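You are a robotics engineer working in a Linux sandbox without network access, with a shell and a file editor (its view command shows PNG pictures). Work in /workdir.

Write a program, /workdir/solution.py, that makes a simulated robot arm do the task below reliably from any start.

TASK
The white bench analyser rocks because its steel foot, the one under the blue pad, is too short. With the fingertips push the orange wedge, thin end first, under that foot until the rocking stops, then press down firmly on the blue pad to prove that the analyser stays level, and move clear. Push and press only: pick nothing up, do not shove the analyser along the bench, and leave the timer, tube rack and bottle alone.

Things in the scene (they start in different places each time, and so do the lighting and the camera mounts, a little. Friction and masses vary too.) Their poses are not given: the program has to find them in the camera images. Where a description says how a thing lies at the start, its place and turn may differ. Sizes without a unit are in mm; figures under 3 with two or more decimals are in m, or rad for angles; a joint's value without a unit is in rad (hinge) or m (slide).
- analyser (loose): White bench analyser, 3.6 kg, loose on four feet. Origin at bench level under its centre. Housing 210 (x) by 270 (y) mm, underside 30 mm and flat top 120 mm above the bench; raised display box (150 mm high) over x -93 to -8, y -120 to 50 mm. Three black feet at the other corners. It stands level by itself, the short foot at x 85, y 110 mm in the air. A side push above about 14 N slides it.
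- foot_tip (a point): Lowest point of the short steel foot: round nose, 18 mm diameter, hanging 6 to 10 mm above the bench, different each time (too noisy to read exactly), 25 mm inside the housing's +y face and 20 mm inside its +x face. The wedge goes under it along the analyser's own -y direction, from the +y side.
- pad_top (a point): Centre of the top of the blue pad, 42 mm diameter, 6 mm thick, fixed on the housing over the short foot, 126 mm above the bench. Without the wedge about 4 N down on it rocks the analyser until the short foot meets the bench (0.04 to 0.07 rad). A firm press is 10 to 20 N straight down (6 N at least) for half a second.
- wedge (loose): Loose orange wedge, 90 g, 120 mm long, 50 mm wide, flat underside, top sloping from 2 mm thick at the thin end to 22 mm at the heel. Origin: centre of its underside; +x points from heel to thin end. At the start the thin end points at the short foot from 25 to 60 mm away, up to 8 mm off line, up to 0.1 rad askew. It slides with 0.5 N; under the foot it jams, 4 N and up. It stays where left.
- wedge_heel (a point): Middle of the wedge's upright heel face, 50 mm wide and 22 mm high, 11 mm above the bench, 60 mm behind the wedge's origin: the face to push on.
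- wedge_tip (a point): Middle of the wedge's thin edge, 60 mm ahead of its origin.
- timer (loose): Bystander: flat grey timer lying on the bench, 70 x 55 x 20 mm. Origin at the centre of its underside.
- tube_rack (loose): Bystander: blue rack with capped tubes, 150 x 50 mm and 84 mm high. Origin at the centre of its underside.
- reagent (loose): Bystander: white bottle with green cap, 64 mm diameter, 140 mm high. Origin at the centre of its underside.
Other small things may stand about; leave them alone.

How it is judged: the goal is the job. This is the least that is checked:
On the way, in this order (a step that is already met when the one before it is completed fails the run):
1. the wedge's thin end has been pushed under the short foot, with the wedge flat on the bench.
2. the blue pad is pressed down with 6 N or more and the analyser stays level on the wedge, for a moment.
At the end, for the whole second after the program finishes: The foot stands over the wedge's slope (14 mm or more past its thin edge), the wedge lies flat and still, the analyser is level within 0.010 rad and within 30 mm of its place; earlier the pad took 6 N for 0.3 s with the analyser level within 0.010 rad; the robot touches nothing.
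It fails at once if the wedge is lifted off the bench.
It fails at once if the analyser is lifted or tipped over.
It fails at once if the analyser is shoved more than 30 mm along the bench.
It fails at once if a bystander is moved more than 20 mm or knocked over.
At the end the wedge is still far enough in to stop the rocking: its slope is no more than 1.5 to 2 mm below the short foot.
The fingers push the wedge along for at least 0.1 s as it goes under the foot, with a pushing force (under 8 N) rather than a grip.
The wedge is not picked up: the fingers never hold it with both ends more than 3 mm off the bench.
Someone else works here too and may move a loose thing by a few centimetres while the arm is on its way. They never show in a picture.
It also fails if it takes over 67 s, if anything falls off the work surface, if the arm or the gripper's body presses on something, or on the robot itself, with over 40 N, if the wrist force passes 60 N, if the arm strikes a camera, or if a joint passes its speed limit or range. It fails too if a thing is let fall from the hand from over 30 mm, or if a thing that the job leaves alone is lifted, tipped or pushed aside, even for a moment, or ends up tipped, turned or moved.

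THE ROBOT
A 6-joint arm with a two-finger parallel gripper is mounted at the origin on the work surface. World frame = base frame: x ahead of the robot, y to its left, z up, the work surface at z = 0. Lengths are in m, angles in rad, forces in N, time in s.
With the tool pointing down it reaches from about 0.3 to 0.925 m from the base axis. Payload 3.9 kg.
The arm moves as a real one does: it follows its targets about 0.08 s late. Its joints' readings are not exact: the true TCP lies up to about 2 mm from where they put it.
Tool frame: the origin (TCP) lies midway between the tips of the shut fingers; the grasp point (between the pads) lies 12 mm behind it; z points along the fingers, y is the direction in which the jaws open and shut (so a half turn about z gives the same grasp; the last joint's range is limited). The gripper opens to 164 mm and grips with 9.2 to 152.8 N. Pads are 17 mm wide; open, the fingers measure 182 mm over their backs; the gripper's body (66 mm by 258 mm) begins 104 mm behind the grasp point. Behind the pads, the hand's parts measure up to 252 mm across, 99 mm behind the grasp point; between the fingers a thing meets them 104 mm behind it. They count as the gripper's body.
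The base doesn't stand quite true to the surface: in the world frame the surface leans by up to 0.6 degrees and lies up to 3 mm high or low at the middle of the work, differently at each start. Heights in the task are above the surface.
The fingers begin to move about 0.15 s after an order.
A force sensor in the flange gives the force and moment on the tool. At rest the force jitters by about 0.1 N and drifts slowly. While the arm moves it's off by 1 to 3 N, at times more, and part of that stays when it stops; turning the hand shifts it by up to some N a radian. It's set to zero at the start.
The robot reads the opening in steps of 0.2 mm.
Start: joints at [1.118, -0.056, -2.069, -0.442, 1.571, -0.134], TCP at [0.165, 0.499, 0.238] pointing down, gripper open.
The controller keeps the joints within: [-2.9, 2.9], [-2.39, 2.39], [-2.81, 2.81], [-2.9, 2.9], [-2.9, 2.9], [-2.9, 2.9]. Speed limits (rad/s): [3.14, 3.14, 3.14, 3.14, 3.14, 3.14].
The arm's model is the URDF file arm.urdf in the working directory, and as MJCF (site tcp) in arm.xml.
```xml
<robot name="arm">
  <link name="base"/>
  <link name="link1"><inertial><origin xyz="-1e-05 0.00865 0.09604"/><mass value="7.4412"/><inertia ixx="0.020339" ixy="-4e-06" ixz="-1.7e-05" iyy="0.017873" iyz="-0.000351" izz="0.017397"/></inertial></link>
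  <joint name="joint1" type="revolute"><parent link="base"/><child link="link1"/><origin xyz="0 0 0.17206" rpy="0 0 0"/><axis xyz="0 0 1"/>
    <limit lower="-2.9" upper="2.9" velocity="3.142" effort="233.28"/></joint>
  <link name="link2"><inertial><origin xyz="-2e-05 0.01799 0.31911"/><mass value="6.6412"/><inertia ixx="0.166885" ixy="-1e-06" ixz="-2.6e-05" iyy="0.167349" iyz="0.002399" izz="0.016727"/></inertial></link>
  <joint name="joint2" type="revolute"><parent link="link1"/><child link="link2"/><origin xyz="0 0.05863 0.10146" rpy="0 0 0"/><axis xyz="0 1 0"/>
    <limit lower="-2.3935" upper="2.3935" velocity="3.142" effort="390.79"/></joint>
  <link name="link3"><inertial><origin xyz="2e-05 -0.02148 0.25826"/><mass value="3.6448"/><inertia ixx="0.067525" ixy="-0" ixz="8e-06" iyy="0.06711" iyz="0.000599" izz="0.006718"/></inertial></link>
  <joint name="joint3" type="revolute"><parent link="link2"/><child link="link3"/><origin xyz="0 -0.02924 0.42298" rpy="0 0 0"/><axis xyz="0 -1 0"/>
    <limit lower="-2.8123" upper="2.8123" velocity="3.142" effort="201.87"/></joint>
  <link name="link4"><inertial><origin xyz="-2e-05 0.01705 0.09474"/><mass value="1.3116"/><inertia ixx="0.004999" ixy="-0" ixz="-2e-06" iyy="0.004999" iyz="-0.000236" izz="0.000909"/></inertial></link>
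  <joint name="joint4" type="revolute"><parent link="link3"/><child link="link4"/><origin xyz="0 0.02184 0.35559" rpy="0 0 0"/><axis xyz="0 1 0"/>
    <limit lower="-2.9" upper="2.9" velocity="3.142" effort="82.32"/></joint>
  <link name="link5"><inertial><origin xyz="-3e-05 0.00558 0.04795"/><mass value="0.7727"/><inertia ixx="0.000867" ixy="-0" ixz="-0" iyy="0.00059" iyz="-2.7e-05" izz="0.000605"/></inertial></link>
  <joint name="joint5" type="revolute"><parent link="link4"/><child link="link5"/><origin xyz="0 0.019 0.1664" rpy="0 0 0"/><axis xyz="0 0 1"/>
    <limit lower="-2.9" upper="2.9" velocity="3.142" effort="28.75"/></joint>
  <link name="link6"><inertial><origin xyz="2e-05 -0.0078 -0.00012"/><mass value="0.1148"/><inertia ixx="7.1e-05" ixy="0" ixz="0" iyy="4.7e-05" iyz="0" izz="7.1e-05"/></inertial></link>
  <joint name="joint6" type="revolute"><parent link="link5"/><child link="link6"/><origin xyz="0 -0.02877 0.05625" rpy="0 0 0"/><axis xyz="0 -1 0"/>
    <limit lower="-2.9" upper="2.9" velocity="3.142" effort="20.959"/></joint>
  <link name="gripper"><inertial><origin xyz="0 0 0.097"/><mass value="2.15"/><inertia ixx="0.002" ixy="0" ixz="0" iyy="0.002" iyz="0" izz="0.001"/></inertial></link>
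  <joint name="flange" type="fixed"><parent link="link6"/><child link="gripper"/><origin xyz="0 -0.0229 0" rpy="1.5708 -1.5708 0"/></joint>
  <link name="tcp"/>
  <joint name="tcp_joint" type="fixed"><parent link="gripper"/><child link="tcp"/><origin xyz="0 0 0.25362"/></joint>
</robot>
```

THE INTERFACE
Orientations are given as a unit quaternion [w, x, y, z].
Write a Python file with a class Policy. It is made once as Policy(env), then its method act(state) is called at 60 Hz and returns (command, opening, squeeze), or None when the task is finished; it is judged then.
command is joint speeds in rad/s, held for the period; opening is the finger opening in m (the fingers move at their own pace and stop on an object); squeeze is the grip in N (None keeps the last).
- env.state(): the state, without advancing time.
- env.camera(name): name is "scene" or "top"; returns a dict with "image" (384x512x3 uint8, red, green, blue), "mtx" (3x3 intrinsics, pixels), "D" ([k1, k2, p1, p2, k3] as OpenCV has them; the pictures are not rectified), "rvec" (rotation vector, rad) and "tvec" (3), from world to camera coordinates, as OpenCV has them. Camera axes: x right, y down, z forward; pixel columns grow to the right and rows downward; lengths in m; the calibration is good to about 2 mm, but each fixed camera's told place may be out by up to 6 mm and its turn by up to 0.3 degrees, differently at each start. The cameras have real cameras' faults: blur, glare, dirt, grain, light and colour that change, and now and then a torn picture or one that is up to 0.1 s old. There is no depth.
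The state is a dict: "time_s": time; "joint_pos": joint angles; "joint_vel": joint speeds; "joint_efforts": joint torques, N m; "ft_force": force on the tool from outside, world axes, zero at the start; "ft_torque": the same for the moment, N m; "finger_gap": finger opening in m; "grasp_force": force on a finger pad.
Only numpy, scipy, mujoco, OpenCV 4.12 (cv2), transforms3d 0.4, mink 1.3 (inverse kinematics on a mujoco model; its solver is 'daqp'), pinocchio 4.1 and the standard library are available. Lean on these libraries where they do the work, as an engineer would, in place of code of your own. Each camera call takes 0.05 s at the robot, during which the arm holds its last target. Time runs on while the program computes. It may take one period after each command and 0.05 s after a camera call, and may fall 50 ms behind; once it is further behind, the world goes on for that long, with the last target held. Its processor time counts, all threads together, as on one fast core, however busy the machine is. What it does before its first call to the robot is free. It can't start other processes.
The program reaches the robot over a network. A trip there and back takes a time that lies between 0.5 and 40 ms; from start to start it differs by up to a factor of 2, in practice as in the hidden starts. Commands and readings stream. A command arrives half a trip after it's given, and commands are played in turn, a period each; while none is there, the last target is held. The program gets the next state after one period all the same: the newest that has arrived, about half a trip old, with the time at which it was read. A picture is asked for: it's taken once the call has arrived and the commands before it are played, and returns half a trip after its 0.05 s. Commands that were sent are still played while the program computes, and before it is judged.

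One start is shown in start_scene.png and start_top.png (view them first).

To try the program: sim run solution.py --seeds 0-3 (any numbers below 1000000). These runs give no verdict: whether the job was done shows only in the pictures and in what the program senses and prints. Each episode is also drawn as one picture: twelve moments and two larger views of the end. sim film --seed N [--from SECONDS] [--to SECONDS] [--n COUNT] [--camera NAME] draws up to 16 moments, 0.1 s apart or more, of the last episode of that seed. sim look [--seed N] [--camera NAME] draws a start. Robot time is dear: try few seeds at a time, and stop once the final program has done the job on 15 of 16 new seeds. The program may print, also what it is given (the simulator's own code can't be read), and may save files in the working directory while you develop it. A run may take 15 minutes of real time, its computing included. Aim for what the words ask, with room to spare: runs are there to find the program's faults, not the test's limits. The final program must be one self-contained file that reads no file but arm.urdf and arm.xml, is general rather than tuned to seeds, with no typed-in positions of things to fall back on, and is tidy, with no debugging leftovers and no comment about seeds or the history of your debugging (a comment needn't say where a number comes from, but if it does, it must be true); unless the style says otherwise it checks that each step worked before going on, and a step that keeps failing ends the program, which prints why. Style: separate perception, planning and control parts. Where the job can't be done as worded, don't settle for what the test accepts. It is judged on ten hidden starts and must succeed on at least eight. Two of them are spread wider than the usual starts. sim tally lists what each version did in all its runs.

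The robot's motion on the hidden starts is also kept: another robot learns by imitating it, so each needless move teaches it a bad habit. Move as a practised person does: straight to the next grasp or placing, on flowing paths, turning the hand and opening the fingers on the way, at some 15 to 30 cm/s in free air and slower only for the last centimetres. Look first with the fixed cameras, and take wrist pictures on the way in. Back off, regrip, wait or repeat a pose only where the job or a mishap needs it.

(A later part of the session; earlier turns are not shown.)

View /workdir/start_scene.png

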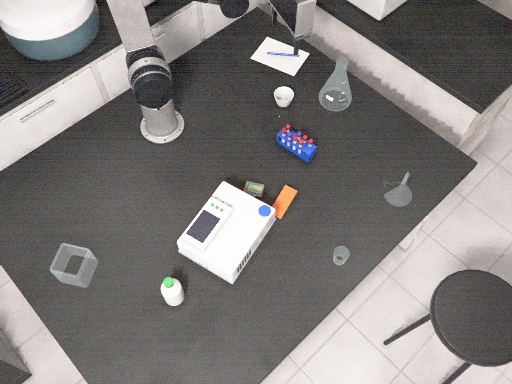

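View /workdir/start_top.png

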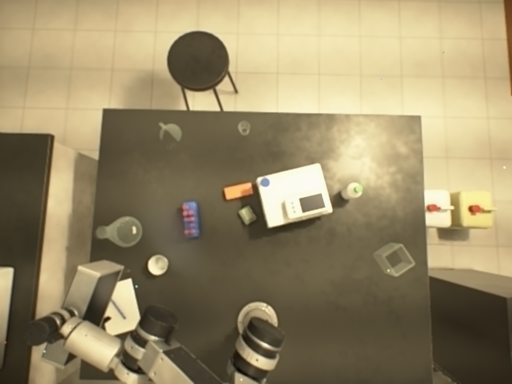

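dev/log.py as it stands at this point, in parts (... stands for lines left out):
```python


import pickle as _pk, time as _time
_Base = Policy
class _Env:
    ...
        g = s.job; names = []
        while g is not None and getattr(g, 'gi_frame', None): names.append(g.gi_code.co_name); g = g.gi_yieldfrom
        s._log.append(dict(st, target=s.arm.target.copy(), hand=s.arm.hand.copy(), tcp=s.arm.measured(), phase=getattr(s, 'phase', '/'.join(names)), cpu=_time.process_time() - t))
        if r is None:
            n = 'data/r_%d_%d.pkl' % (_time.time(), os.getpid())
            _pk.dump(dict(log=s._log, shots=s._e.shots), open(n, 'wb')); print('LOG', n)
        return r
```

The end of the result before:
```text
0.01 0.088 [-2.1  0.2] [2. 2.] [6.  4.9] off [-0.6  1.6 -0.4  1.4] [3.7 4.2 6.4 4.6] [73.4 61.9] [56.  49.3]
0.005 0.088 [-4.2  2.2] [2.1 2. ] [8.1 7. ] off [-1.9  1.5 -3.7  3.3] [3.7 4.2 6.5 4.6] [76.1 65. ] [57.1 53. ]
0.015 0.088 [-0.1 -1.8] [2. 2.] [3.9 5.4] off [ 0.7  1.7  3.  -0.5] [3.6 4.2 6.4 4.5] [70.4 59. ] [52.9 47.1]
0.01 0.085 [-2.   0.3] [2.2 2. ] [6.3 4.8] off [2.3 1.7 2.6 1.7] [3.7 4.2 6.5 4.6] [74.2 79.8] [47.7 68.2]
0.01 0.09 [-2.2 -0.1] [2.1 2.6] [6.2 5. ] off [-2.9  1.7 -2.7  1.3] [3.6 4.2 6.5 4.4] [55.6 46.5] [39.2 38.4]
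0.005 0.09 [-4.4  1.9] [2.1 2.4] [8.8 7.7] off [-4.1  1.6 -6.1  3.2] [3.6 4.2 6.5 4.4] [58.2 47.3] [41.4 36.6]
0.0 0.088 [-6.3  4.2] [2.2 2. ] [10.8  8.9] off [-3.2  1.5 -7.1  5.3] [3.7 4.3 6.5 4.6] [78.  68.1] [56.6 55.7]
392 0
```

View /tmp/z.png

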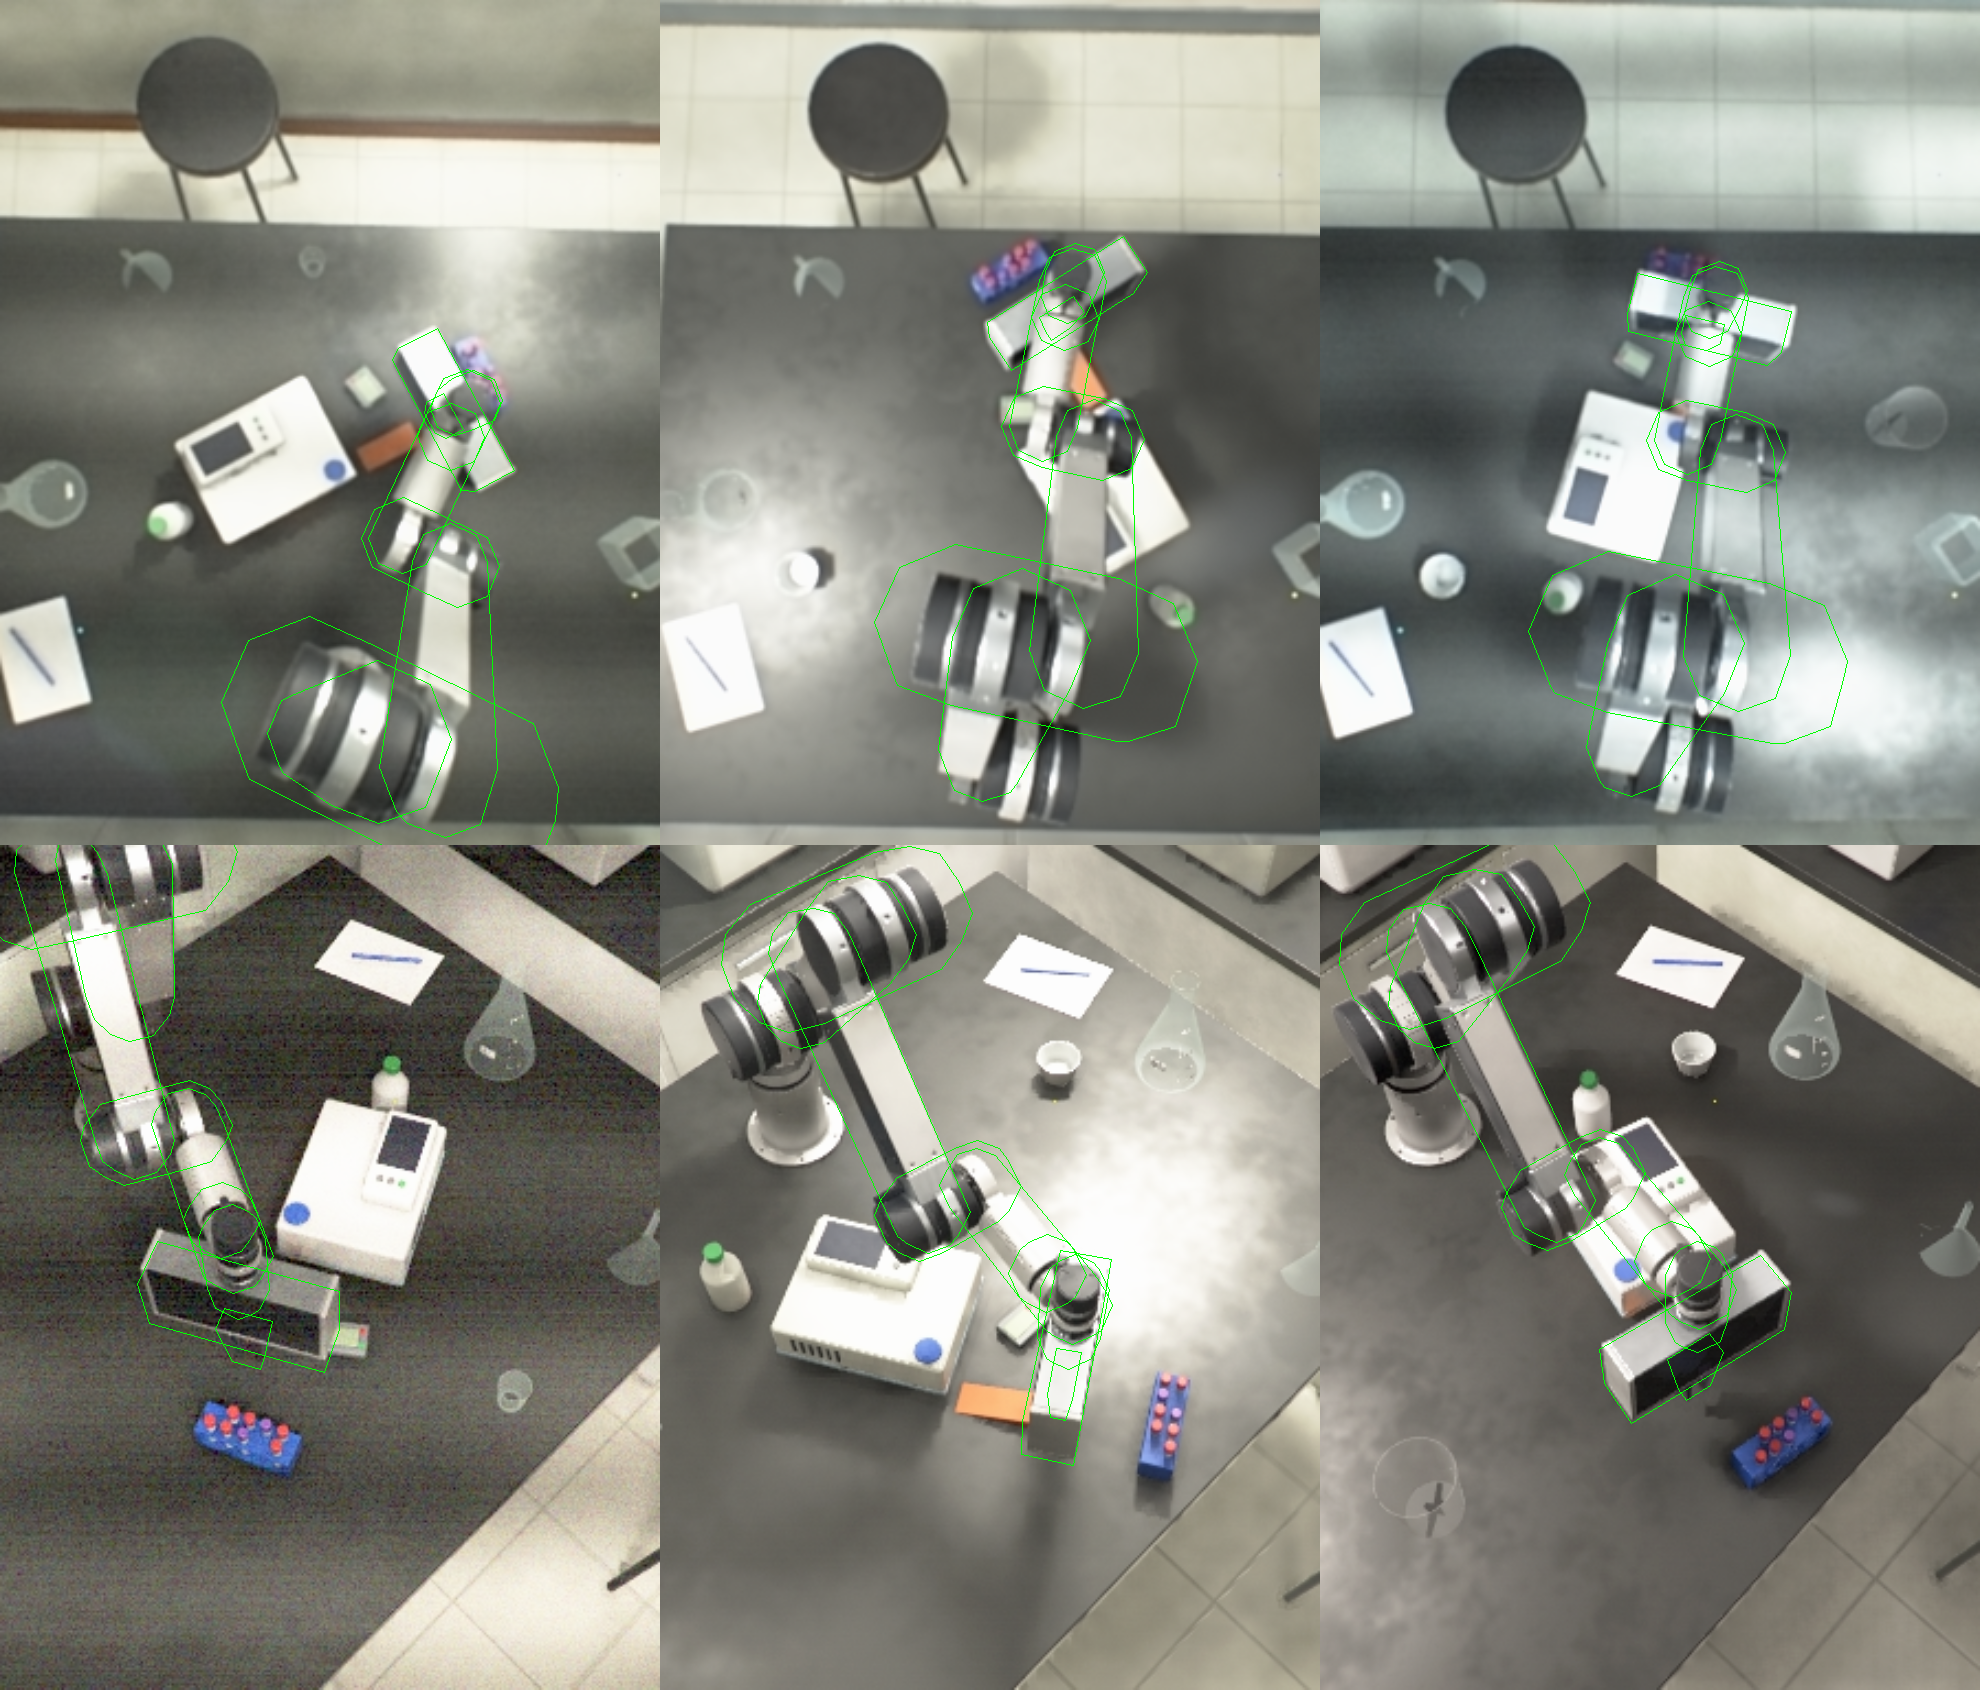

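```bash
cd /workdir; cat > solution.py <<'E'
"""Push the wedge under the analyser's short foot, then prove it with a press on the pad.

Perception  fits outlines of known size to the edges seen by the two fixed cameras.
Planning    turns the poses found into fingertip paths.
Control     follows those paths and governs the contact moves by wrist force.
Policy      runs the job step by step and checks each step.

A pose on the bench is (x, y, yaw).  A hand pose is (x, y, z, yaw) of the fingertips,
pointing down, with the jaws set across the yaw direction.  Units are m, rad, N and s.
"""
from collections import deque, namedtuple

import cv2
import mujoco
import numpy as np
from scipy.optimize import least_squares
from scipy.spatial.transform import Rotation

cv2.setNumThreads(1)

DT = 1 / 60
CAMERAS = ("top", "scene")

# Shapes, each in its own frame.
HOUSING_HALF, HOUSING_BOTTOM, HOUSING_TOP = np.array([0.105, 0.135]), 0.030, 0.120
SCREEN, SCREEN_HALF, SCREEN_TOP = np.array([-0.050, -0.055]), np.array([0.032, 0.049]), 0.151
PAD, PAD_RADIUS, PAD_TOP = np.array([0.078, 0.105]), 0.021, 0.126
FOOT = np.array([0.085, 0.110])
WEDGE_HALF, WEDGE_THIN, WEDGE_THICK = np.array([0.060, 0.025]), 0.002, 0.022
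FLANGE_RADIUS, FLANGE_TOP = 0.0865, 0.011


class Mishap(Exception):
    """A step did not work, but may after a fresh look."""


class JobFailed(Exception):
    """The job cannot go on."""


def wrap(angle):
    return (angle + np.pi) % (2 * np.pi) - np.pi


def heading(yaw):
    return np.array([np.cos(yaw), np.sin(yaw)])


def bearing(point):
    return np.arctan2(point[1], point[0])


def turned(yaw, xy):
    """Vectors xy turned by yaw; the two are broadcast against each other."""
    xy = np.asarray(xy)
    c, s = np.cos(yaw), np.sin(yaw)
    return np.stack([c * xy[..., 0] - s * xy[..., 1], s * xy[..., 0] + c * xy[..., 1]], axis=-1)


def to_world(pose, xy):
    return pose[..., :2] + turned(pose[..., 2], xy)


def to_local(pose, xy):
    return turned(-pose[..., 2], xy - pose[..., :2])


def grid(*axes):
    """All combinations of the axes' values, one per row."""
    return np.stack(np.meshgrid(*axes, indexing="ij"), axis=-1).reshape(-1, len(axes))


def wedge_height(x):
    return np.interp(x, [-WEDGE_HALF[0], WEDGE_HALF[0]], [WEDGE_THICK, WEDGE_THIN])


# ====================================================================== perception

# Colour weights under which the inside of an edge exceeds its outside.
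BRIGHTER, DARKER = (1 / 3, 1 / 3, 1 / 3), (-1 / 3, -1 / 3, -1 / 3)
MORE_RED, LESS_RED, MORE_ORANGE = (0.6, 0.0, 0.0), (-1.0, 0.0, 0.0), (1.0, 0.0, -1.0)
HALF_CONTRAST = 30.0    # grey levels at which an edge counts half
EDGE_NOISE = 0.002

# Edge points in a thing's own frame, their outward normals, and two colour cues for each.
Outline = namedtuple("Outline", "xy z normal cues")
# A fitted pose and, for each view and outline point, how well an edge bears it out (0 to 1).
Fit = namedtuple("Fit", "pose evidence")


def make_outline(xy, z, normal, cues):
    return Outline(xy, np.broadcast_to(z, len(xy)), normal, np.tile(np.float32(cues), (len(xy), 1, 1)))


def rectangle(centre, half, z, spacing, cues):
    xy, normal = [], []
    for axis, across in enumerate(np.eye(2)):
        for side, along in grid([-1, 1], np.linspace(-0.8, 0.8, round(2 * half[1 - axis] / spacing))):
            xy.append(centre + (side * across + along * across[::-1]) * half)
            normal.append(side * across)
    return make_outline(np.array(xy), z, np.array(normal), cues)


def arc(centre, radius, z, angles, cues):
    normal = heading(angles).T
    return make_outline(centre + radius * normal, z, normal, cues)


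def wedge_outline(spacing):
    flat = rectangle(np.zeros(2), WEDGE_HALF, 0.0, spacing, (MORE_RED, MORE_ORANGE))
    return flat._replace(z=wedge_height(flat.xy[:, 0]))


def analyser_outline(spacing):
    around = np.arange(0, 2 * np.pi, 0.5 * spacing / PAD_RADIUS)
    parts = (rectangle(np.zeros(2), HOUSING_HALF, HOUSING_TOP, 2 * spacing, (BRIGHTER, BRIGHTER)),
             rectangle(SCREEN, SCREEN_HALF, SCREEN_TOP, spacing, (DARKER, DARKER)),
             arc(PAD, PAD_RADIUS, PAD_TOP, around, (LESS_RED, LESS_RED)))
    return Outline(*(np.concatenate(field) for field in zip(*parts)))


ANALYSER_COARSE, ANALYSER = analyser_outline(0.020), analyser_outline(0.008)
WEDGE_COARSE, WEDGE = wedge_outline(0.015), wedge_outline(0.005)
FLANGE = arc(np.zeros(2), FLANGE_RADIUS, FLANGE_TOP, np.linspace(-1.7, 1.7, 40), (BRIGHTER, BRIGHTER))


def by_direction(outline, values):
    """Sums of per-point values over the edges that face along x and along y."""
    return values @ outline.normal ** 2


class View:
    """One picture.  `offset` is how far along the bench things appear from where they are."""

    def __init__(self, shot, offset):
        image = shot["image"]
        if np.any(shot["D"]):
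            image = cv2.undistort(image, shot["mtx"], shot["D"])
        self.image = cv2.GaussianBlur(image.astype(np.float32), (0, 0), 0.6)
        self.clear = np.ones(image.shape[:2], np.uint8)
        self.matrix = shot["mtx"] @ np.c_[cv2.Rodrigues(shot["rvec"])[0], np.ravel(shot["tvec"])]
        self.offset = offset

    def project(self, xy, z):
        x, y = xy[..., 0] + self.offset[0], xy[..., 1] + self.offset[1]
        u, v, w = (a * x + b * y + (c * z + d) for a, b, c, d in self.matrix)
        return np.float32(u / w), np.float32(v / w)

    def sample(self, xy, z):
        """Colours at a 2-D array of world points, and whether each is in clear view."""
        u, v = self.project(xy, z)
        return cv2.remap(self.image, u, v, cv2.INTER_LINEAR), cv2.remap(self.clear, u, v, cv2.INTER_NEAREST)

    def hide(self, solids):
        """Count what these convex solids cover, and nothing else, as out of view."""
        self.clear[:] = 1
        for corners in solids:
            pixels = np.stack(self.project(corners[:, :2], corners[:, 2]), axis=-1)
            cv2.fillConvexPoly(self.clear, cv2.convexHull(np.int32(np.round(pixels))), 0)


def contrast(step, cues):
    """How strongly colour steps (..., points, 3) speak for an edge, by the better cue."""
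    return np.maximum(*(np.einsum("...nc,nc->...n", step, cues[:, k]) for k in (0, 1)))


def match_scores(views, outline, poses, reach):
    """For each pose, the summed edge strength along the outline's visible points."""
    inner, outer = (to_world(poses[:, None], outline.xy + side * reach * outline.normal) for side in (-1, 1))
    scores = 0.0
    for view in views:
        (inside, clear_in), (outside, clear_out) = view.sample(inner, outline.z), view.sample(outer, outline.z)
        edge = contrast(inside - outside, outline.cues)
        scores += (edge / (np.abs(edge) + HALF_CONTRAST) * clear_in * clear_out).sum(axis=1)
    return scores


def find_edges(view, outline, pose):
    """For each outline point: how far out its edge lies, the edge's strength, and whether it is in view."""
    step = 0.0015
    along = np.arange(-7, 8) * step
    colours, clear = view.sample(to_world(pose, outline.xy + along[:, None, None] * outline.normal), outline.z)
    edge = contrast(colours[:-4] - colours[4:], outline.cues)
    peak = edge.argmax(axis=0)
    inner = np.clip(peak, 1, len(edge) - 2)
    before, top, after = (edge[inner + k, np.arange(len(peak))] for k in (-1, 0, 1))
    between = np.clip(0.5 * (after - before) / np.maximum(2 * top - before - after, 1e-3), -1, 1)
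    visible = clear[3:-3].all(axis=0)
    strength = np.maximum(top, 0) ** 2 / (top ** 2 + (0.5 * HALF_CONTRAST) ** 2) * (peak == inner) * visible
    return along[inner + 2] + step * between, strength, visible


def robust_weight(residual, scale):
    return (1 + (residual / scale) ** 2) ** -2


def refine(views, outline, pose, bloom):
    """Robust least-squares fit to the nearest edges.  In each view, bright areas may swell by about `bloom`."""
    pose = np.array(pose, float)
    prior = np.diag(np.r_[0.02, 0.02, 0.3, np.full(len(views), bloom)] ** -2)
    lever = outline.xy[:, 0] * outline.normal[:, 1] - outline.xy[:, 1] * outline.normal[:, 0]
    swelling = np.kron(np.eye(len(views)), np.sign(outline.cues[:, 0, :1]))
    for _ in range(3):
        distance, strength, _ = map(np.concatenate, zip(*(find_edges(view, outline, pose) for view in views)))
        jacobian = np.c_[np.tile(np.c_[turned(pose[2], outline.normal), lever], (len(views), 1)), swelling]
        change = np.zeros(len(prior))
        for widening in (4, 3, 2, 1.5):
            weight = strength * robust_weight(distance - jacobian @ change, widening * EDGE_NOISE)
            weighted = jacobian.T * weight / EDGE_NOISE ** 2
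            change = np.linalg.solve(weighted @ jacobian + prior, weighted @ distance)
        pose += change[:3]
    return Fit(pose, weight.reshape(len(views), -1))


def locate_flange(view):
    """Where the robot's base flange, which is centred on the origin, appears."""
    shifts = np.arange(-0.018, 0.019, 0.003)
    poses = grid(shifts, shifts, [0.0])
    return refine([view], FLANGE, poses[match_scores([view], FLANGE, poses, 0.004).argmax()], 0.0005)


def locate_analyser(view):
    """Try every turn of the analyser about each of the bluest pad-sized spots within reach."""
    cell = 0.006
    xs, ys = np.arange(0.1, 1.0, cell), np.arange(-0.7, 0.7, cell)
    places = grid(xs, ys)
    colours, clear = view.sample(places.reshape(len(xs), len(ys), 2), PAD_TOP)
    blue = colours[..., 2] - colours[..., 0]
    spot = (cv2.GaussianBlur(blue, (0, 0), 0.010 / cell) - cv2.GaussianBlur(blue, (0, 0), 0.025 / cell)) * clear
    peaks = np.flatnonzero(spot == cv2.dilate(spot, np.ones((7, 7))))
    pads = places[peaks[np.argsort(-spot.ravel()[peaks])[:16]]]
    yaws = np.arange(-np.pi, np.pi, 0.04)
    poses = np.concatenate([np.c_[pad - turned(yaws, PAD), yaws] for pad in pads])
    return refine([view], ANALYSER, poses[match_scores([view], ANALYSER_COARSE, poses, 0.007).argmax()], 0.002)


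def locate_wedge(views, analyser):
    """Search the bench in front of the short foot, coarsely and then finely."""
    local = grid(np.arange(-0.08, 0.081, 0.01), np.arange(0.0, 0.201, 0.01), np.arange(-0.6, 0.61, 0.15))
    poses = np.c_[to_world(analyser, FOOT + local[:, :2]), analyser[2] - np.pi / 2 + local[:, 2]]
    best = poses[np.argsort(-match_scores(views, WEDGE_COARSE, poses, 0.009))[:20]]
    poses = (best[:, None] + grid([-0.004, 0, 0.004], [-0.004, 0, 0.004], [-0.06, 0, 0.06])).reshape(-1, 3)
    return refine(views, WEDGE, poses[match_scores(views, WEDGE_COARSE, poses, 0.004).argmax()], 0.001)


def housing_solid(analyser):
    corners = grid([-1, 1], [-1, 1], [HOUSING_BOTTOM, HOUSING_TOP])
    return np.c_[to_world(analyser, corners[:, :2] * (HOUSING_HALF + 0.002)), corners[:, 2]]


class Perception:
    """Keeps the poses of the analyser and the wedge.  `arm_solids` tell what the arm hides."""

    ENOUGH_WEDGE = np.array([3.0, 7.0])     # evidence on the wedge's ends and on its sides

    def __init__(self, env):
        self.env = env
        self.views = None
        self.analyser_fit = self.wedge_fit = None

    @property
    def analyser(self):
        return self.analyser_fit.pose

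    @property
    def wedge(self):
        return self.wedge_fit.pose

    def survey(self, arm_solids, strictness=1.0):
        """Find both things afresh, and say whether that worked.  The first survey also aligns the cameras."""
        first = self.views is None
        offsets = np.zeros((len(CAMERAS), 2)) if first else [view.offset for view in self.views]
        views = [View(self.env.camera(name), offset) for name, offset in zip(CAMERAS, offsets)]
        trust = [self.align_on_flange(view) if first else 1.0 for view in views]
        for view in views:
            view.hide(arm_solids)
        fits = [locate_analyser(view) for view in views]
        support = np.array([fit.evidence.mean() for fit in fits])
        if support.max() < 0.3:
            return False
        best = fits[support.argmax()].pose
        pads = np.array([to_world(fit.pose, PAD) for fit in fits])
        agree = ((support > 0.3) & (np.linalg.norm(pads - to_world(best, PAD), axis=1) < 0.03)
                 & [abs(wrap(fit.pose[2] - best[2])) < 0.1 for fit in fits])
        pad = np.average(pads, axis=0, weights=agree * trust)
        if first:
            for view, shift in zip(views, (pads - pad) * agree[:, None]):
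                view.offset = view.offset + shift
        analyser = refine(views, ANALYSER, np.r_[pad - turned(best[2], PAD), best[2]], 0.002)
        for view in views:
            view.hide(arm_solids + [housing_solid(analyser.pose)])
        wedge = locate_wedge(views, analyser.pose)
        if np.any(by_direction(WEDGE, wedge.evidence.sum(axis=0)) < strictness * self.ENOUGH_WEDGE):
            return False
        self.views, self.analyser_fit, self.wedge_fit = views, analyser, wedge
        return True

    @staticmethod
    def align_on_flange(view):
        """Cancel most of the error in a camera's told pose; returns the weight that camera then deserves."""
        flange = locate_flange(view)
        if flange.evidence.mean() < 0.5:
            return 0.2
        view.offset = flange.pose[:2]
        return 1.0

    def camera_with_wedge_in_view(self, arm_solids):
        """The index of the camera that would best see the wedge past the arm, or None."""
        margins = []
        for view, evidence in zip(self.views, self.wedge_fit.evidence):
            view.hide(arm_solids)
            visible = find_edges(view, WEDGE, self.wedge)[2]
            margins.append(min(by_direction(WEDGE, evidence * visible) / self.ENOUGH_WEDGE))
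        return int(np.argmax(margins)) if max(margins) > 1.3 else None

    def nothing_moved(self, camera, arm_solids):
        """Whether the edges that this camera saw in the survey, and can see now, are still in place."""
        view = View(self.env.camera(CAMERAS[camera]), self.views[camera].offset)
        view.hide(arm_solids)
        for outline, fit in ((ANALYSER, self.analyser_fit), (WEDGE, self.wedge_fit)):
            distance, strength, visible = find_edges(view, outline, fit.pose)
            earlier = find_edges(self.views[camera], outline, fit.pose)[0]
            expected = fit.evidence[camera] * visible
            found = expected * strength * robust_weight(distance - earlier, 3 * EDGE_NOISE)
            if np.any(by_direction(outline, found) < 0.35 * by_direction(outline, expected) - 0.5):
                return False
        return True


# ======================================================================== planning

TRAVEL_SPEED, TURN_SPEED, ACCELERATION = 0.28, 1.4, 0.8
TRAVEL_HEIGHT, HOP_HEIGHT, PUSH_HEIGHT = 0.24, 0.175, 0.012
INNER_RADIUS = 0.36         # the fingertips pass no nearer than this to the base axis
FINGER_HALF = 0.0085
PUSH_GAP = 0.020            # both fingertips on the heel hold the wedge's course
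STANDOFF = 0.035            # the fingers come down this far behind the heel
TOUCH_MARGIN = 0.009        # a top surface may lie this much above its nominal height
HEEL_TO_BALANCE = 0.043     # from the heel to the wedge's centre of mass
FRICTION_RADIUS = 0.050     # friction moment over friction force, for the wedge on the bench
# How far the foot is past the thin edge when it meets the slope: least, usual and most.
DEPTH_MIN, DEPTH_MID, DEPTH_MAX = 0.023, 0.035, 0.048


def foot_on_wedge(analyser, wedge):
    """How far the foot is past the thin edge, how far off the middle line, and how far askew the wedge is."""
    x, y = to_local(wedge, to_world(analyser, FOOT))
    return WEDGE_HALF[0] - x, y, wrap(wedge[2] - analyser[2] + np.pi / 2)


class PushPlan:
    """The arc along which two fingertips on the heel steer the wedge squarely under the foot.

    Progress is told as depth: how far the foot is past the thin edge, negative before it.
    """

    def __init__(self, analyser, wedge):
        self.wedge = wedge
        self.start_depth = foot_on_wedge(analyser, wedge)[0]

        def misfit(steering):
            _, off_line, askew = foot_on_wedge(analyser, self.wedge_at(DEPTH_MID, steering))
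            force_off_centre = steering @ [HEEL_TO_BALANCE, FRICTION_RADIUS ** 2]
            return [off_line / 0.003, askew / 0.05, force_off_centre / 0.005, steering[0] / 0.15]

        # Steering is sideways drift and turn, each per unit of travel.
        self.steering = least_squares(misfit, [0.0, 0.0], bounds=([-0.2, -3.0], [0.2, 3.0]), max_nfev=8).x
        _, off_line, askew = foot_on_wedge(analyser, self.wedge_at(DEPTH_MID, self.steering))
        self.feasible = abs(off_line) < 0.011 and abs(askew) < 0.16

    def wedge_at(self, depth, steering):
        drift, curvature = steering
        travel = depth - self.start_depth
        steered = max(min(depth, DEPTH_MID) - self.start_depth, 0.0)
        balance = np.array([HEEL_TO_BALANCE - WEDGE_HALF[0], 0.0])
        turn = curvature * steered
        yaw = self.wedge[2] + turn
        centre = (to_world(self.wedge, balance) + turned(yaw - turn / 2, [steered, drift * steered])
                  + (travel - steered) * heading(yaw))
        return np.r_[centre - turned(yaw, balance), yaw]

    def hand_at(self, depth):
        wedge = self.wedge_at(depth, self.steering)
        return np.r_[to_world(wedge, [-WEDGE_HALF[0] - FINGER_HALF, 0.0]), PUSH_HEIGHT, wedge[2]]


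def same_turn(hand, current):
    """`hand`, with whichever of its equivalent half turns is nearest to `current`."""
    return np.r_[hand[:3], hand[3] + np.pi * np.round((current[3] - hand[3]) / np.pi)]


def easy_turn(hand, current):
    """As `same_turn`, unless that would take the last joint near the end of its range."""
    hand = same_turn(hand, current)
    last_joint = bearing(hand) - hand[3]
    hand[3] += np.pi * np.sign(last_joint) * (abs(last_joint) > 2.3)
    return hand


def at_height(hand, z):
    return np.r_[hand[:2], z, hand[3]]


def rounded(corners, cut):
    """Closely spaced hand poses along a polyline, each corner rounded off from up to `cut` before it."""
    corners = np.array(corners)
    lengths = np.linalg.norm(np.diff(corners[:, :3], axis=0), axis=1) + 1e-9
    room = lengths / 2
    room[[0, -1]] = lengths[[0, -1]]
    t = np.linspace(0, 1, 30)[:, None]
    pieces = [corners[:1]]
    for i in range(1, len(corners) - 1):
        reach_in, reach_out = np.minimum(min(cut, 1.5 * room[i - 1:i + 1].min()), room[i - 1:i + 1])
        back = (corners[i - 1] - corners[i]) * reach_in / lengths[i - 1]
        on = (corners[i + 1] - corners[i]) * reach_out / lengths[i]
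        pieces.append(corners[i] + (1 - t) ** 2 * back + t ** 2 * on)
    points = np.concatenate(pieces + [corners[-1:]])
    along = np.r_[0, np.cumsum(effort(points))]
    even = np.linspace(0, along[-1], int(along[-1] / 0.002) + 5)
    return np.stack([np.interp(even, along, column) for column in points.T], axis=1)


def effort(points):
    """The length of each step of a path, with turning counted as the distance that takes as long."""
    return np.linalg.norm(np.diff(points, axis=0) * [1, 1, 1, TRAVEL_SPEED / TURN_SPEED], axis=1) + 1e-9


def timed(points, start_speed=0.0, end_speed=0.0, top_speed=TRAVEL_SPEED):
    """One hand pose per period along a path, within the speed and acceleration limits."""
    steps = effort(points)
    along = np.r_[0, np.cumsum(steps)]
    bend = np.linalg.norm(np.gradient(np.gradient(points[:, :3], along, axis=0), along, axis=0), axis=1)
    squared = np.minimum(top_speed ** 2, ACCELERATION / (bend + 1e-6))
    squared[[0, -1]] = start_speed ** 2, end_speed ** 2
    gain = 2 * ACCELERATION * along
    squared = np.minimum.accumulate(squared - gain) + gain
    squared = np.minimum.accumulate((squared + gain)[::-1])[::-1] - gain
    speeds = np.sqrt(np.maximum(squared, 1e-8))
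    times = np.r_[0, np.cumsum(2 * steps / (speeds[1:] + speeds[:-1]))]
    ticks = np.linspace(0, times[-1], int(times[-1] / DT) + 2)[1:]
    return np.stack([np.interp(ticks, times, column) for column in points.T], axis=1)


def corners_to(start, goal):
    """Up, across and straight down; a short way across is made low, a long one above everything."""
    way = goal[:2] - start[:2]
    if np.linalg.norm(way) < 0.09 and start[2] < HOP_HEIGHT:
        height = max(start[2], goal[2], 0.06)
    else:
        height = TRAVEL_HEIGHT
    corners = [start] if start[2] > height - 0.01 else [start, at_height(start, height)]
    share = -start[:2] @ way / (way @ way + 1e-9)
    nearest = at_height(start + share * (goal - start), height)
    if 0.2 < share < 0.8 and np.linalg.norm(nearest[:2]) < INNER_RADIUS:
        corners.append(np.r_[INNER_RADIUS * heading(bearing(nearest)), nearest[2:]])
    return corners + ([goal] if goal[2] > height - 0.01 else [at_height(goal, height), goal])


def path_to_heel(start, plan):
    """Down behind the wedge, curving into the line of the push."""
    behind = easy_turn(plan.hand_at(plan.start_depth - STANDOFF), start)
    ahead = same_turn(plan.hand_at(plan.start_depth - STANDOFF + 0.012), behind)
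    return rounded(corners_to(start, behind) + [ahead], 0.1)


def path_to_pad(start, plan, depth, analyser):
    """Back off the heel, and over the housing's edge to just above the pad."""
    back = same_turn(plan.hand_at(depth - 0.012), start)
    pad = np.r_[to_world(analyser, PAD), PAD_TOP + TOUCH_MARGIN, start[3]]
    return rounded([start, back, at_height(back, HOP_HEIGHT), at_height(pad, HOP_HEIGHT), pad], 0.06)


def path_to_lookout(start, analyser):
    """To a place beside the work from which the arm hides it from neither camera."""
    side = heading(bearing(to_world(analyser, FOOT)) + 0.7)
    return rounded(corners_to(start, easy_turn(np.r_[0.46 * side, TRAVEL_HEIGHT, start[3]], start)), 0.05)


def plan_line_up(start, analyser, wedge):
    """For a wedge too far off line to steer: the path to just above its thick end, and the slide from there."""
    spot = np.array([0.022 - WEDGE_HALF[0], 0.0])
    if to_local(analyser, to_world(wedge, spot))[1] < HOUSING_HALF[1] + 0.025:
        raise JobFailed("the wedge lies off line and too far under the housing to reach")
    depth = foot_on_wedge(analyser, wedge)[0]
    drawn_back = np.r_[to_world(wedge, [min(-0.02 - depth, 0.0), 0.0]), wedge[2]]
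    lined_up = np.r_[to_world(analyser, FOOT + [0.0, WEDGE_HALF[0] + 0.04]), analyser[2] - np.pi / 2]
    z = wedge_height(spot[0] - FINGER_HALF) + TOUCH_MARGIN
    poses = [wedge, drawn_back, lined_up] if depth > -0.015 else [wedge, lined_up]
    hands = [np.r_[to_world(pose, spot), z, pose[2]] for pose in poses]
    above = easy_turn(hands[0], start)
    return rounded(corners_to(start, above), 0.05), rounded([same_turn(hand, above) for hand in hands], 0.01)


# ========================================================================= control

PUSH_SPEED, CREEP_SPEED, TOUCH_SPEED = 0.06, 0.015, 0.007
SERVO_LAG = 0.10
CONTACT_FORCE, BUMP_FORCE = 2.0, 12.0

# Capsules that enclose the links: body, the two ends in its frame, radius.
LINK_CAPSULES = (("link2", (0, 0, 0), (0, 0, 0.423), 0.07),
                 ("link3", (0, 0.09, 0), (0, -0.02, 0), 0.08),
                 ("link3", (0, -0.03, 0), (0, -0.03, 0.356), 0.055),
                 ("link4", (0, 0.015, 0), (0, -0.08, 0), 0.06),
                 ("link4", (0, 0.019, 0), (0, 0.019, 0.166), 0.05),
                 ("link6", (0, 0.07, 0), (0, -0.06, 0), 0.045))
# Fingers and gripper body, as corner points in the tool frame.
HAND_SOLIDS = (np.r_[grid([-0.012, 0.012], [-0.024, 0.024], [0.004]), grid([-0.02, 0.02], [-0.04, 0.04], [-0.11])],
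               grid([-0.038, 0.038], [-0.134, 0.134], [-0.108, -0.225]))
BALL = np.array([p / np.linalg.norm(p) for p in grid([-1, 0, 1], [-1, 0, 1], [-1, 0, 1]) if p.any()])


class Kinematics:
    def __init__(self):
        self.model = mujoco.MjModel.from_xml_path("arm.xml")
        self.data = mujoco.MjData(self.model)
        self.tcp = self.data.site("tcp")

    def tool_frame(self, joints):
        self.data.qpos[:] = joints
        mujoco.mj_kinematics(self.model, self.data)
        return self.tcp.xpos.copy(), self.tcp.xmat.reshape(3, 3).copy()

    def hand_pose(self, joints):
        position, axes = self.tool_frame(joints)
        return np.r_[position, bearing(axes[:, 0])]

    def solve(self, hand, joints, iterations=2):
        """Joint angles for a hand pose, by damped Newton steps from nearby `joints`."""
        wanted = Rotation.from_euler("xz", [np.pi, hand[3]]).as_matrix()
        jacobian = np.zeros((6, 6))
        for _ in range(iterations):
            position, axes = self.tool_frame(joints)
            mujoco.mj_comPos(self.model, self.data)
            mujoco.mj_jacSite(self.model, self.data, jacobian[:3], jacobian[3:], self.tcp.id)
            error = np.r_[hand[:3] - position, Rotation.from_matrix(wanted @ axes.T).as_rotvec()]
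            joints = joints + np.linalg.solve(jacobian.T @ jacobian + 1e-5 * np.eye(6), jacobian.T @ error)
        return joints

    def solve_path(self, points, joints):
        solutions = []
        for hand in points:
            joints = self.solve(hand, joints)
            solutions.append(joints)
        return solutions

    def solids(self, joints):
        """Convex solids that enclose the arm, as corner points."""
        position, axes = self.tool_frame(joints)
        solids = [position + corners @ axes.T for corners in HAND_SOLIDS]
        for name, one_end, other_end, radius in LINK_CAPSULES:
            body = self.data.body(name)
            ends = body.xpos + np.array([one_end, other_end]) @ body.xmat.reshape(3, 3).T
            solids.append((ends[:, None] + radius * BALL).reshape(-1, 3))
        return solids


class Arm:
    """Turns hand poses into joint speeds.  Its moves are generators that yield one command per period."""

    MAX_JOINT_SPEED = 2.6
    SQUEEZE = 20.0

    def __init__(self):
        self.kinematics = Kinematics()
        self.state = self.target = self.hand = None
        self.opening = PUSH_GAP
        self.forces = deque(maxlen=40)
        self.unloaded = np.zeros(3)

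    def sense(self, state):
        self.state = state
        self.forces.append(np.array(state["ft_force"]))
        if self.target is None:
            self.target = np.array(state["joint_pos"])
            self.hand = self.kinematics.hand_pose(self.target)

    def force(self, periods):
        return np.mean(list(self.forces)[-periods:], axis=0)

    def measured(self):
        return self.kinematics.tool_frame(self.state["joint_pos"])[0]

    def solids(self):
        return self.kinematics.solids(self.state["joint_pos"])

    def step(self, hand):
        joints = self.kinematics.solve(hand, self.target)
        if np.any(np.abs(joints) > self.kinematics.model.jnt_range[:, 1] - 0.02) \
                or np.abs(joints - self.target).max() > 0.3:
            raise JobFailed("the path leaves the arm's range")
        speeds = (joints - self.target) / DT
        speeds /= max(1.0, np.abs(speeds).max() / self.MAX_JOINT_SPEED)
        self.target, self.hand = self.target + speeds * DT, np.array(hand)
        return speeds, self.opening, self.SQUEEZE

    def hold(self, seconds):
        for _ in range(round(seconds / DT)):
            yield self.step(self.hand)

    def follow(self, hands, guarded=False):
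        for hand in hands:
            if guarded and np.linalg.norm(self.force(2) - np.median(self.forces, axis=0)) > BUMP_FORCE:
                raise Mishap("the hand met something on its way")
            yield self.step(hand)

    def shift(self, xyz):
        yield from self.follow(timed(rounded([self.hand, self.hand + np.r_[xyz, 0.0]], 0.0)))

    def push_until_jam(self, plan, depth, jam_force):
        """Push from `depth` until the force stays `jam_force` above that of sliding; returns the depth reached."""
        resistance = []
        while depth < DEPTH_MAX + 0.016:
            to_creep = DEPTH_MIN - 0.008 - depth
            depth += DT * np.clip(CREEP_SPEED + 4 * to_creep, CREEP_SPEED, PUSH_SPEED)
            hand = plan.hand_at(depth)
            backward = np.r_[-heading(hand[3]), 0.0]
            yield self.step(same_turn(hand, self.hand))
            resistance.append(self.force(3) @ backward)
            sliding = np.median(resistance)
            if resistance[-1] > sliding + jam_force:
                yield from self.hold(0.2)
                if self.force(4) @ backward > sliding + jam_force:
                    return depth
        raise Mishap("the wedge did not jam under the foot")

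    def touch_down(self):
        """Sink slowly onto a surface and return the fingertips' height at first contact."""
        lowest = self.hand[2] - 2 * TOUCH_MARGIN - 0.004
        self.unloaded = np.median(self.forces, axis=0)
        while self.hand[2] > lowest:
            load = self.force(1) - self.unloaded
            if load[2] > CONTACT_FORCE + 0.7:
                return self.measured()[2]
            self.unloaded = self.unloaded + 0.06 * load
            yield self.step(self.hand - [0.0, 0.0, TOUCH_SPEED * DT, 0.0])
        raise Mishap("the fingertips found nothing to press on")

    def bear_down(self, hand, force, give_sideways):
        """The command that takes `hand` one period towards pressing with `force`, and the load now felt."""
        load = self.force(2) - self.unloaded
        velocity = np.r_[0.0005 * load[:2] * give_sideways, 0.0004 * (load[2] - force)]
        return self.step(hand + np.r_[np.clip(velocity, -TOUCH_SPEED, TOUCH_SPEED) * DT, 0.0]), load[2]

    def press(self, force, firm, seconds, max_sink):
        """Press straight down with at least `firm` for `seconds`; returns how far the surface sank."""
        contact = yield from self.touch_down()
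        held = 0.0
        for _ in range(round(4.0 / DT)):
            command, load = self.bear_down(self.hand, force, give_sideways=True)
            yield command
            held = held + DT if load > firm else 0.0
            sink = contact - self.measured()[2]
            if sink > max_sink or held > seconds:
                return sink
        raise Mishap("the press did not settle at a firm force")

    def slide_under_fingertips(self, hands, force):
        """Rest the fingertips on a thing and take it along the bench."""
        yield from self.touch_down()
        for hand in np.r_[[self.hand] * 12, hands]:
            yield self.bear_down(at_height(hand, self.hand[2]), force, give_sideways=False)[0]


# ============================================================================= job

class Policy:
    ATTEMPTS, LAST_ATTEMPT_BY = 4, 48.0
    JAM_FORCE = 3.0
    PRESS_FORCE, FIRM_FORCE, PRESS_TIME = 15.0, 10.5, 0.7
    MAX_SINK = 0.0013       # a tilt of 0.01 rad lowers the pad by about 1.4 mm
    LOOK_SPEED = 0.08

    def __init__(self, env):
        self.arm = Arm()
        self.eyes = Perception(env)
        self.jam_force = self.JAM_FORCE
        self.job = self.run()

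    def act(self, state):
        self.arm.sense(state)
        return next(self.job, None)

    def run(self):
        try:
            yield from self.survey()
            for attempt in range(1, self.ATTEMPTS + 1):
                try:
                    yield from self.attempt()
                    return
                except Mishap as mishap:
                    yield from self.withdraw()
                    if attempt == self.ATTEMPTS or self.arm.state["time_s"] > self.LAST_ATTEMPT_BY:
                        raise JobFailed(f"{mishap} (attempt {attempt})") from None
                    print(f"Looking again: {mishap}.")
                    yield from self.survey()
        except JobFailed as failure:
            print(f"Stopped: {failure}.")

    def attempt(self):
        arm, eyes = self.arm, self.eyes
        plan = yield from self.reach_heel()
        depth = yield from arm.push_until_jam(plan, plan.start_depth - STANDOFF + 0.012, self.jam_force)
        if depth < DEPTH_MIN - 0.008:
            raise Mishap("the wedge stuck before it was under the foot")
        arm.opening = 0.0
        yield from arm.follow(timed(path_to_pad(arm.hand, plan, depth, eyes.analyser), end_speed=TOUCH_SPEED), True)
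        sink = yield from arm.press(self.PRESS_FORCE, self.FIRM_FORCE, self.PRESS_TIME, self.MAX_SINK)
        if sink > self.MAX_SINK:
            self.jam_force = self.JAM_FORCE + 1.5
            raise Mishap("the analyser still rocks")
        yield from arm.shift([0.0, 0.0, 0.08])
        print(f"Done: the foot is {1000 * depth:.0f} mm up the wedge; the pad sank {1000 * sink:.1f} mm when pressed.")

    def survey(self):
        for _ in range(6):
            if self.eyes.survey(self.arm.solids()):
                return
            yield from self.arm.hold(0.2)
        raise JobFailed("the analyser and the wedge could not be found in the pictures")

    def reach_heel(self):
        """Bring the fingertips behind the heel, checking on the way that nothing has been moved."""
        arm, eyes = self.arm, self.eyes
        arm.opening = PUSH_GAP
        for _ in range(4):
            plan = PushPlan(eyes.analyser, eyes.wedge)
            if not plan.feasible:
                yield from self.line_up_wedge()
                continue
            path = path_to_heel(arm.hand, plan)
            index, camera = self.last_clear_view(path)
            if camera is None:
                yield from arm.follow(timed(path, end_speed=PUSH_SPEED), True)
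                return plan
            yield from arm.follow(timed(path[:index + 1], end_speed=self.LOOK_SPEED), True)
            if any(eyes.nothing_moved(camera, arm.solids()) for _ in range(2)):
                yield from arm.follow(timed(path[index:], self.LOOK_SPEED, PUSH_SPEED), True)
                return plan
            print("Something has been moved; finding it again.")
            yield from arm.hold(0.1)
            if not eyes.survey(arm.solids(), strictness=2.0):
                raise Mishap("the arm hides the wedge")
        raise Mishap("the wedge could not be brought in line with the foot")

    def last_clear_view(self, path):
        """The last point of the path, above the wedge's height, at which a camera sees it, and that camera."""
        kinematics = self.arm.kinematics
        indices = [i for i in range(10, len(path), 10) if path[i, 2] > 0.04]
        for index, joints in reversed(list(zip(indices, kinematics.solve_path(path[indices], self.arm.target)))):
            camera = self.eyes.camera_with_wedge_in_view(kinematics.solids(joints))
            if camera is not None:
                return index, camera
        return None, None

    def line_up_wedge(self):
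        print("The wedge is too far off line to steer; sliding it back in line.")
        approach, slide = plan_line_up(self.arm.hand, self.eyes.analyser, self.eyes.wedge)
        yield from self.arm.follow(timed(approach, end_speed=TOUCH_SPEED), True)
        yield from self.arm.slide_under_fingertips(timed(slide, top_speed=0.03), force=4.0)
        yield from self.withdraw()
        yield from self.survey()

    def withdraw(self):
        """Ease away from the analyser if down at the heel, then go where the arm hides nothing."""
        arm, analyser = self.arm, self.eyes.analyser
        if arm.hand[2] < PUSH_HEIGHT + 0.001:
            yield from arm.shift(np.r_[turned(analyser[2], [0.0, 0.008]), 0.0])
        yield from arm.follow(timed(path_to_lookout(arm.hand, analyser)))
        yield from arm.hold(0.1)
E
python - <<'E'
s=open('/workdir/dev/log.py').read()
s=s.replace("import pickle as _pk, time as _time","import os, pickle as _pk, time as _time")
s=s.replace("        if r is None:\n","        if r is None:\n            s._e.camera('top'); s._e.camera('scene')\n").replace("shots=s._e.shots)","shots=s._e.shots, analyser=s.eyes.analyser, wedge=s.eyes.wedge, offsets=[v.offset for v in s.eyes.views])")
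open('/workdir/dev/log.py','w').write(s)
E
cat > dev/t3.py <<'E'
import sys,pickle,time; sys.path.insert(0,'.')
from solution import *
np.set_printoptions(precision=3,suppress=True,linewidth=200)
class Env:
    def __init__(s,S): s.S=S; s.k=0; s.only=None
    def camera(s,n):
        c=dict([x for x in s.S if x[0]==n][s.k][1])
        if s.only and n!=s.only: c['image']=np.full_like(c['image'],250)
        return c
for f in [f's{i}' for i in range(12)]+[f'run{i}' for i in range(12,24)]:
    d=pickle.load(open(f'data/{f}.pkl','rb')); st=d.get('state') or d['log'][0]
    e=Env(d['shots']); p=Policy(e); p.arm.sense(st); t=time.process_time(); ok=p.eyes.survey(p.arm.solids()); t1=time.process_time()
    plan=PushPlan(p.eyes.analyser,p.eyes.wedge); path=path_to_heel(p.arm.hand,plan); i,c=p.last_clear_view(path); t2=time.process_time()
    print(f,ok,by_direction(WEDGE,p.eyes.wedge_fit.evidence).round().ravel(),p.eyes.analyser_fit.evidence.mean(1),np.array(foot_on_wedge(p.eyes.analyser,p.eyes.wedge)),'->',np.array(foot_on_wedge(p.eyes.analyser,plan.wedge_at(DEPTH_MID,plan.steering)))[1:],plan.steering,plan.feasible,'look',c,'left %.2f'%((len(path)-i)*.002),'z %.2f'%path[i,2],'cpu %.2f %.2f'%(t1-t,t2-t1))
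    out=[]
    for only in CAMERAS:
        e1=Env(d['shots']); e1.only=only; q=Perception(e1); ok=q.survey(p.arm.solids()); out.append((q.wedge-p.eyes.wedge)[:2]*1e3 if ok else None)
    if f[0]=='r':
        r=''
        for k in range(1,len(d['shots'])//2):
            e.k=k; so=p.arm.kinematics.solids(d['shots'][2*k][2]['joint_pos']); c=p.eyes.camera_with_wedge_in_view(so)
            r+='.' if c is None else 'FT'[p.eyes.nothing_moved(c,so)]
        out.append(r)
    print('       single',out)
E
python dev/t3.py
```

```text
s0 True [12. 32.  8. 35.] [0.821 0.768] [-0.049 -0.009  0.026] -> [-0.001 -0.011] [-0.058 -0.449] True look 0 left 0.05 z 0.05 cpu 0.05 0.01
       single [array([-0.8  , -0.466]), array([0.592, 1.047])]
s1 True [ 8. 37. 18. 42.] [0.746 0.68 ] [-0.052  0.001  0.007] -> [0.    0.002] [ 0.011 -0.057] True look 1 left 0.19 z 0.19 cpu 0.05 0.02
       single [array([-0.301, -1.005]), array([0.884, 0.747])]
s2 True [ 7. 31.  8. 36.] [0.671 0.731] [-0.03  -0.002 -0.037] -> [-0.001 -0.008] [-0.051  0.456] True look 1 left 0.04 z 0.05 cpu 0.05 0.01
       single [array([-0.116, -0.807]), None]
s3 True [ 5. 38. 15. 42.] [0.74  0.566] [-0.041 -0.004  0.047] -> [-0.    -0.001] [ 0.005 -0.638] True look 0 left 0.10 z 0.11 cpu 0.06 0.02
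       single [array([ 1.108, -1.508]), array([-0.418,  0.578])]
s4 True [11. 37. 10. 41.] [0.787 0.691] [-0.053 -0.005  0.076] -> [-0.     0.001] [ 0.021 -0.85 ] True look 0 left 0.04 z 0.04 cpu 0.06 0.01
       single [array([-0.834, -2.524]), array([0.822, 2.497])]
s5 True [ 9. 23.  9. 24.] [0.608 0.807] [-0.041  0.009 -0.065] -> [0.001 0.008] [0.029 0.964] True look 0 left 0.04 z 0.04 cpu 0.07 0.01
       single [array([-0.423, -2.898]), array([0.811, 1.618])]
s6 True [15. 39.  7. 36.] [0.854 0.777] [-0.05  -0.006  0.041] -> [-0.    -0.005] [-0.016 -0.535] True look 0 left 0.04 z 0.05 cpu 0.07 0.01
       single [array([ 0.275, -1.02 ]), array([-0.658,  1.544])]
s7 True [ 5. 37.  5. 13.] [0.809 0.724] [-0.026 -0.015  0.071] -> [-0.003 -0.02 ] [-0.09  -1.495] True look 0 left 0.04 z 0.04 cpu 0.07 0.01
       single [None, array([ 0.349, -0.25 ])]
s8 True [ 6. 26. 18. 31.] [0.715 0.558] [-0.039  0.008 -0.078] -> [0.001 0.005] [0.011 1.131] True look 1 left 0.04 z 0.04 cpu 0.08 0.01
       single [array([ 1.434, -2.96 ]), array([-1.935,  1.039])]
s9 True [17. 31. 18. 35.] [0.54  0.525] [-0.054  0.002 -0.094] -> [-0.    -0.006] [-0.056  0.983] True look 0 left 0.05 z 0.05 cpu 0.05 0.01
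       single [array([-1.037, -1.844]), array([1.261, 1.782])]
s10 True [15. 39.  4. 36.] [0.662 0.792] [-0.05   0.009 -0.015] -> [0.001 0.012] [0.063 0.311] True look 0 left 0.05 z 0.05 cpu 0.05 0.01
       single [array([-0.478, -1.238]), array([-0.116,  2.759])]
s11 True [ 0.  0. 12. 34.] [0.02  0.697] [-0.028 -0.013  0.094] -> [-0.002 -0.013] [-0.047 -1.711] True look 1 left 0.04 z 0.05 cpu 0.05 0.01
       single [None, array([ 0.026, -0.051])]
run12 True [15. 40. 13. 29.] [0.79  0.553] [-0.048 -0.003  0.08 ] -> [0.    0.004] [ 0.042 -0.918] True look 0 left 0.06 z 0.06 cpu 0.05 0.01
       single [array([ 0.41 , -1.239]), array([0.917, 0.745]), 'TTTTTTTTTTTTT']
run13 True [10. 28. 15. 37.] [0.754 0.737] [-0.044 -0.017  0.081] -> [-0.002 -0.02 ] [-0.092 -1.278] True look 0 left 0.04 z 0.04 cpu 0.05 0.01
       single [array([ 1.601, -1.02 ]), array([-1.354,  0.591]), 'TTTTTTTTTTTTT']
run14 True [16. 38.  9. 40.] [0.758 0.614] [-0.052 -0.    -0.005] -> [-0.    -0.001] [-0.008  0.046] True look 0 left 0.06 z 0.06 cpu 0.05 0.01
       single [array([ 0.342, -0.232]), array([ 0.782, -2.023]), 'TTTTTTTTTTTTTTTT']
run15 True [13. 35.  7. 30.] [0.62  0.755] [-0.051  0.006 -0.013] -> [0.001 0.008] [0.042 0.246] True look 0 left 0.06 z 0.06 cpu 0.05 0.01
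       single [array([-0.509,  1.511]), array([ 0.098, -1.098]), 'TTTTTTTTTTTT']
run16 True [14. 39.  6. 30.] [0.788 0.661] [-0.054  0.018 -0.094] -> [0.001 0.018] [0.08  1.254] True look 0 left 0.06 z 0.06 cpu 0.07 0.01
       single [array([ 0.843, -0.614]), array([-1.621,  1.267]), 'TTTTTTTTTTTT']
run17 True [13. 27. 18. 32.] [0.65  0.734] [-0.04  -0.002  0.059] -> [0.    0.003] [ 0.03  -0.741] True look 1 left 0.05 z 0.05 cpu 0.07 0.01
       single [array([ 0.88, -1.52]), array([-0.302,  1.074]), 'TTTTTTTTTTTTTT']
run18 True [15. 36.  7. 35.] [0.811 0.71 ] [-0.048 -0.001 -0.001] -> [-0.    -0.002] [-0.01  -0.008] True look 0 left 0.04 z 0.04 cpu 0.07 0.01
       single [array([-0.632,  0.217]), array([0.168, 0.569]), 'TTTTTTTTTT']
run19 True [12. 30.  7. 32.] [0.741 0.715] [-0.054 -0.    -0.028] -> [-0.    -0.003] [-0.024  0.28 ] True look 0 left 0.05 z 0.05 cpu 0.07 0.01
       single [array([-1.395, -0.036]), array([1.162, 0.998]), 'TTTTTTTTTT']
run20 True [ 4. 36. 15. 39.] [0.653 0.654] [-0.028  0.003  0.033] -> [0.001 0.01 ] [ 0.062 -0.373] True look 1 left 0.22 z 0.22 cpu 0.07 0.02
       single [None, array([-1.165, -1.155]), 'TTTTTTTTTTT...T']
run21 True [12. 23.  9. 27.] [0.796 0.688] [-0.04  -0.017  0.098] -> [-0.002 -0.019] [-0.077 -1.566] True look 0 left 0.05 z 0.05 cpu 0.07 0.01
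       single [array([ 1.106, -0.938]), array([-0.285,  1.212]), 'TTTTTTTTTTT']
run22 True [15. 36. 15. 26.] [0.731 0.631] [-0.055  0.005 -0.099] -> [-0.    -0.003] [-0.04   1.066] True look 0 left 0.04 z 0.04 cpu 0.07 0.01
       single [array([-0.407,  0.387]), array([-0.24 ,  0.059]), 'TTTTTTTTTTTT']
run23 True [11. 34. 14. 35.] [0.671 0.58 ] [-0.033 -0.011  0.046] -> [-0.002 -0.014] [-0.066 -0.878] True look 0 left 0.06 z 0.06 cpu 0.07 0.01
       single [array([ 0.475, -0.487]), array([-0.8  ,  0.799]), 'TTTTTTTTT...T']
```

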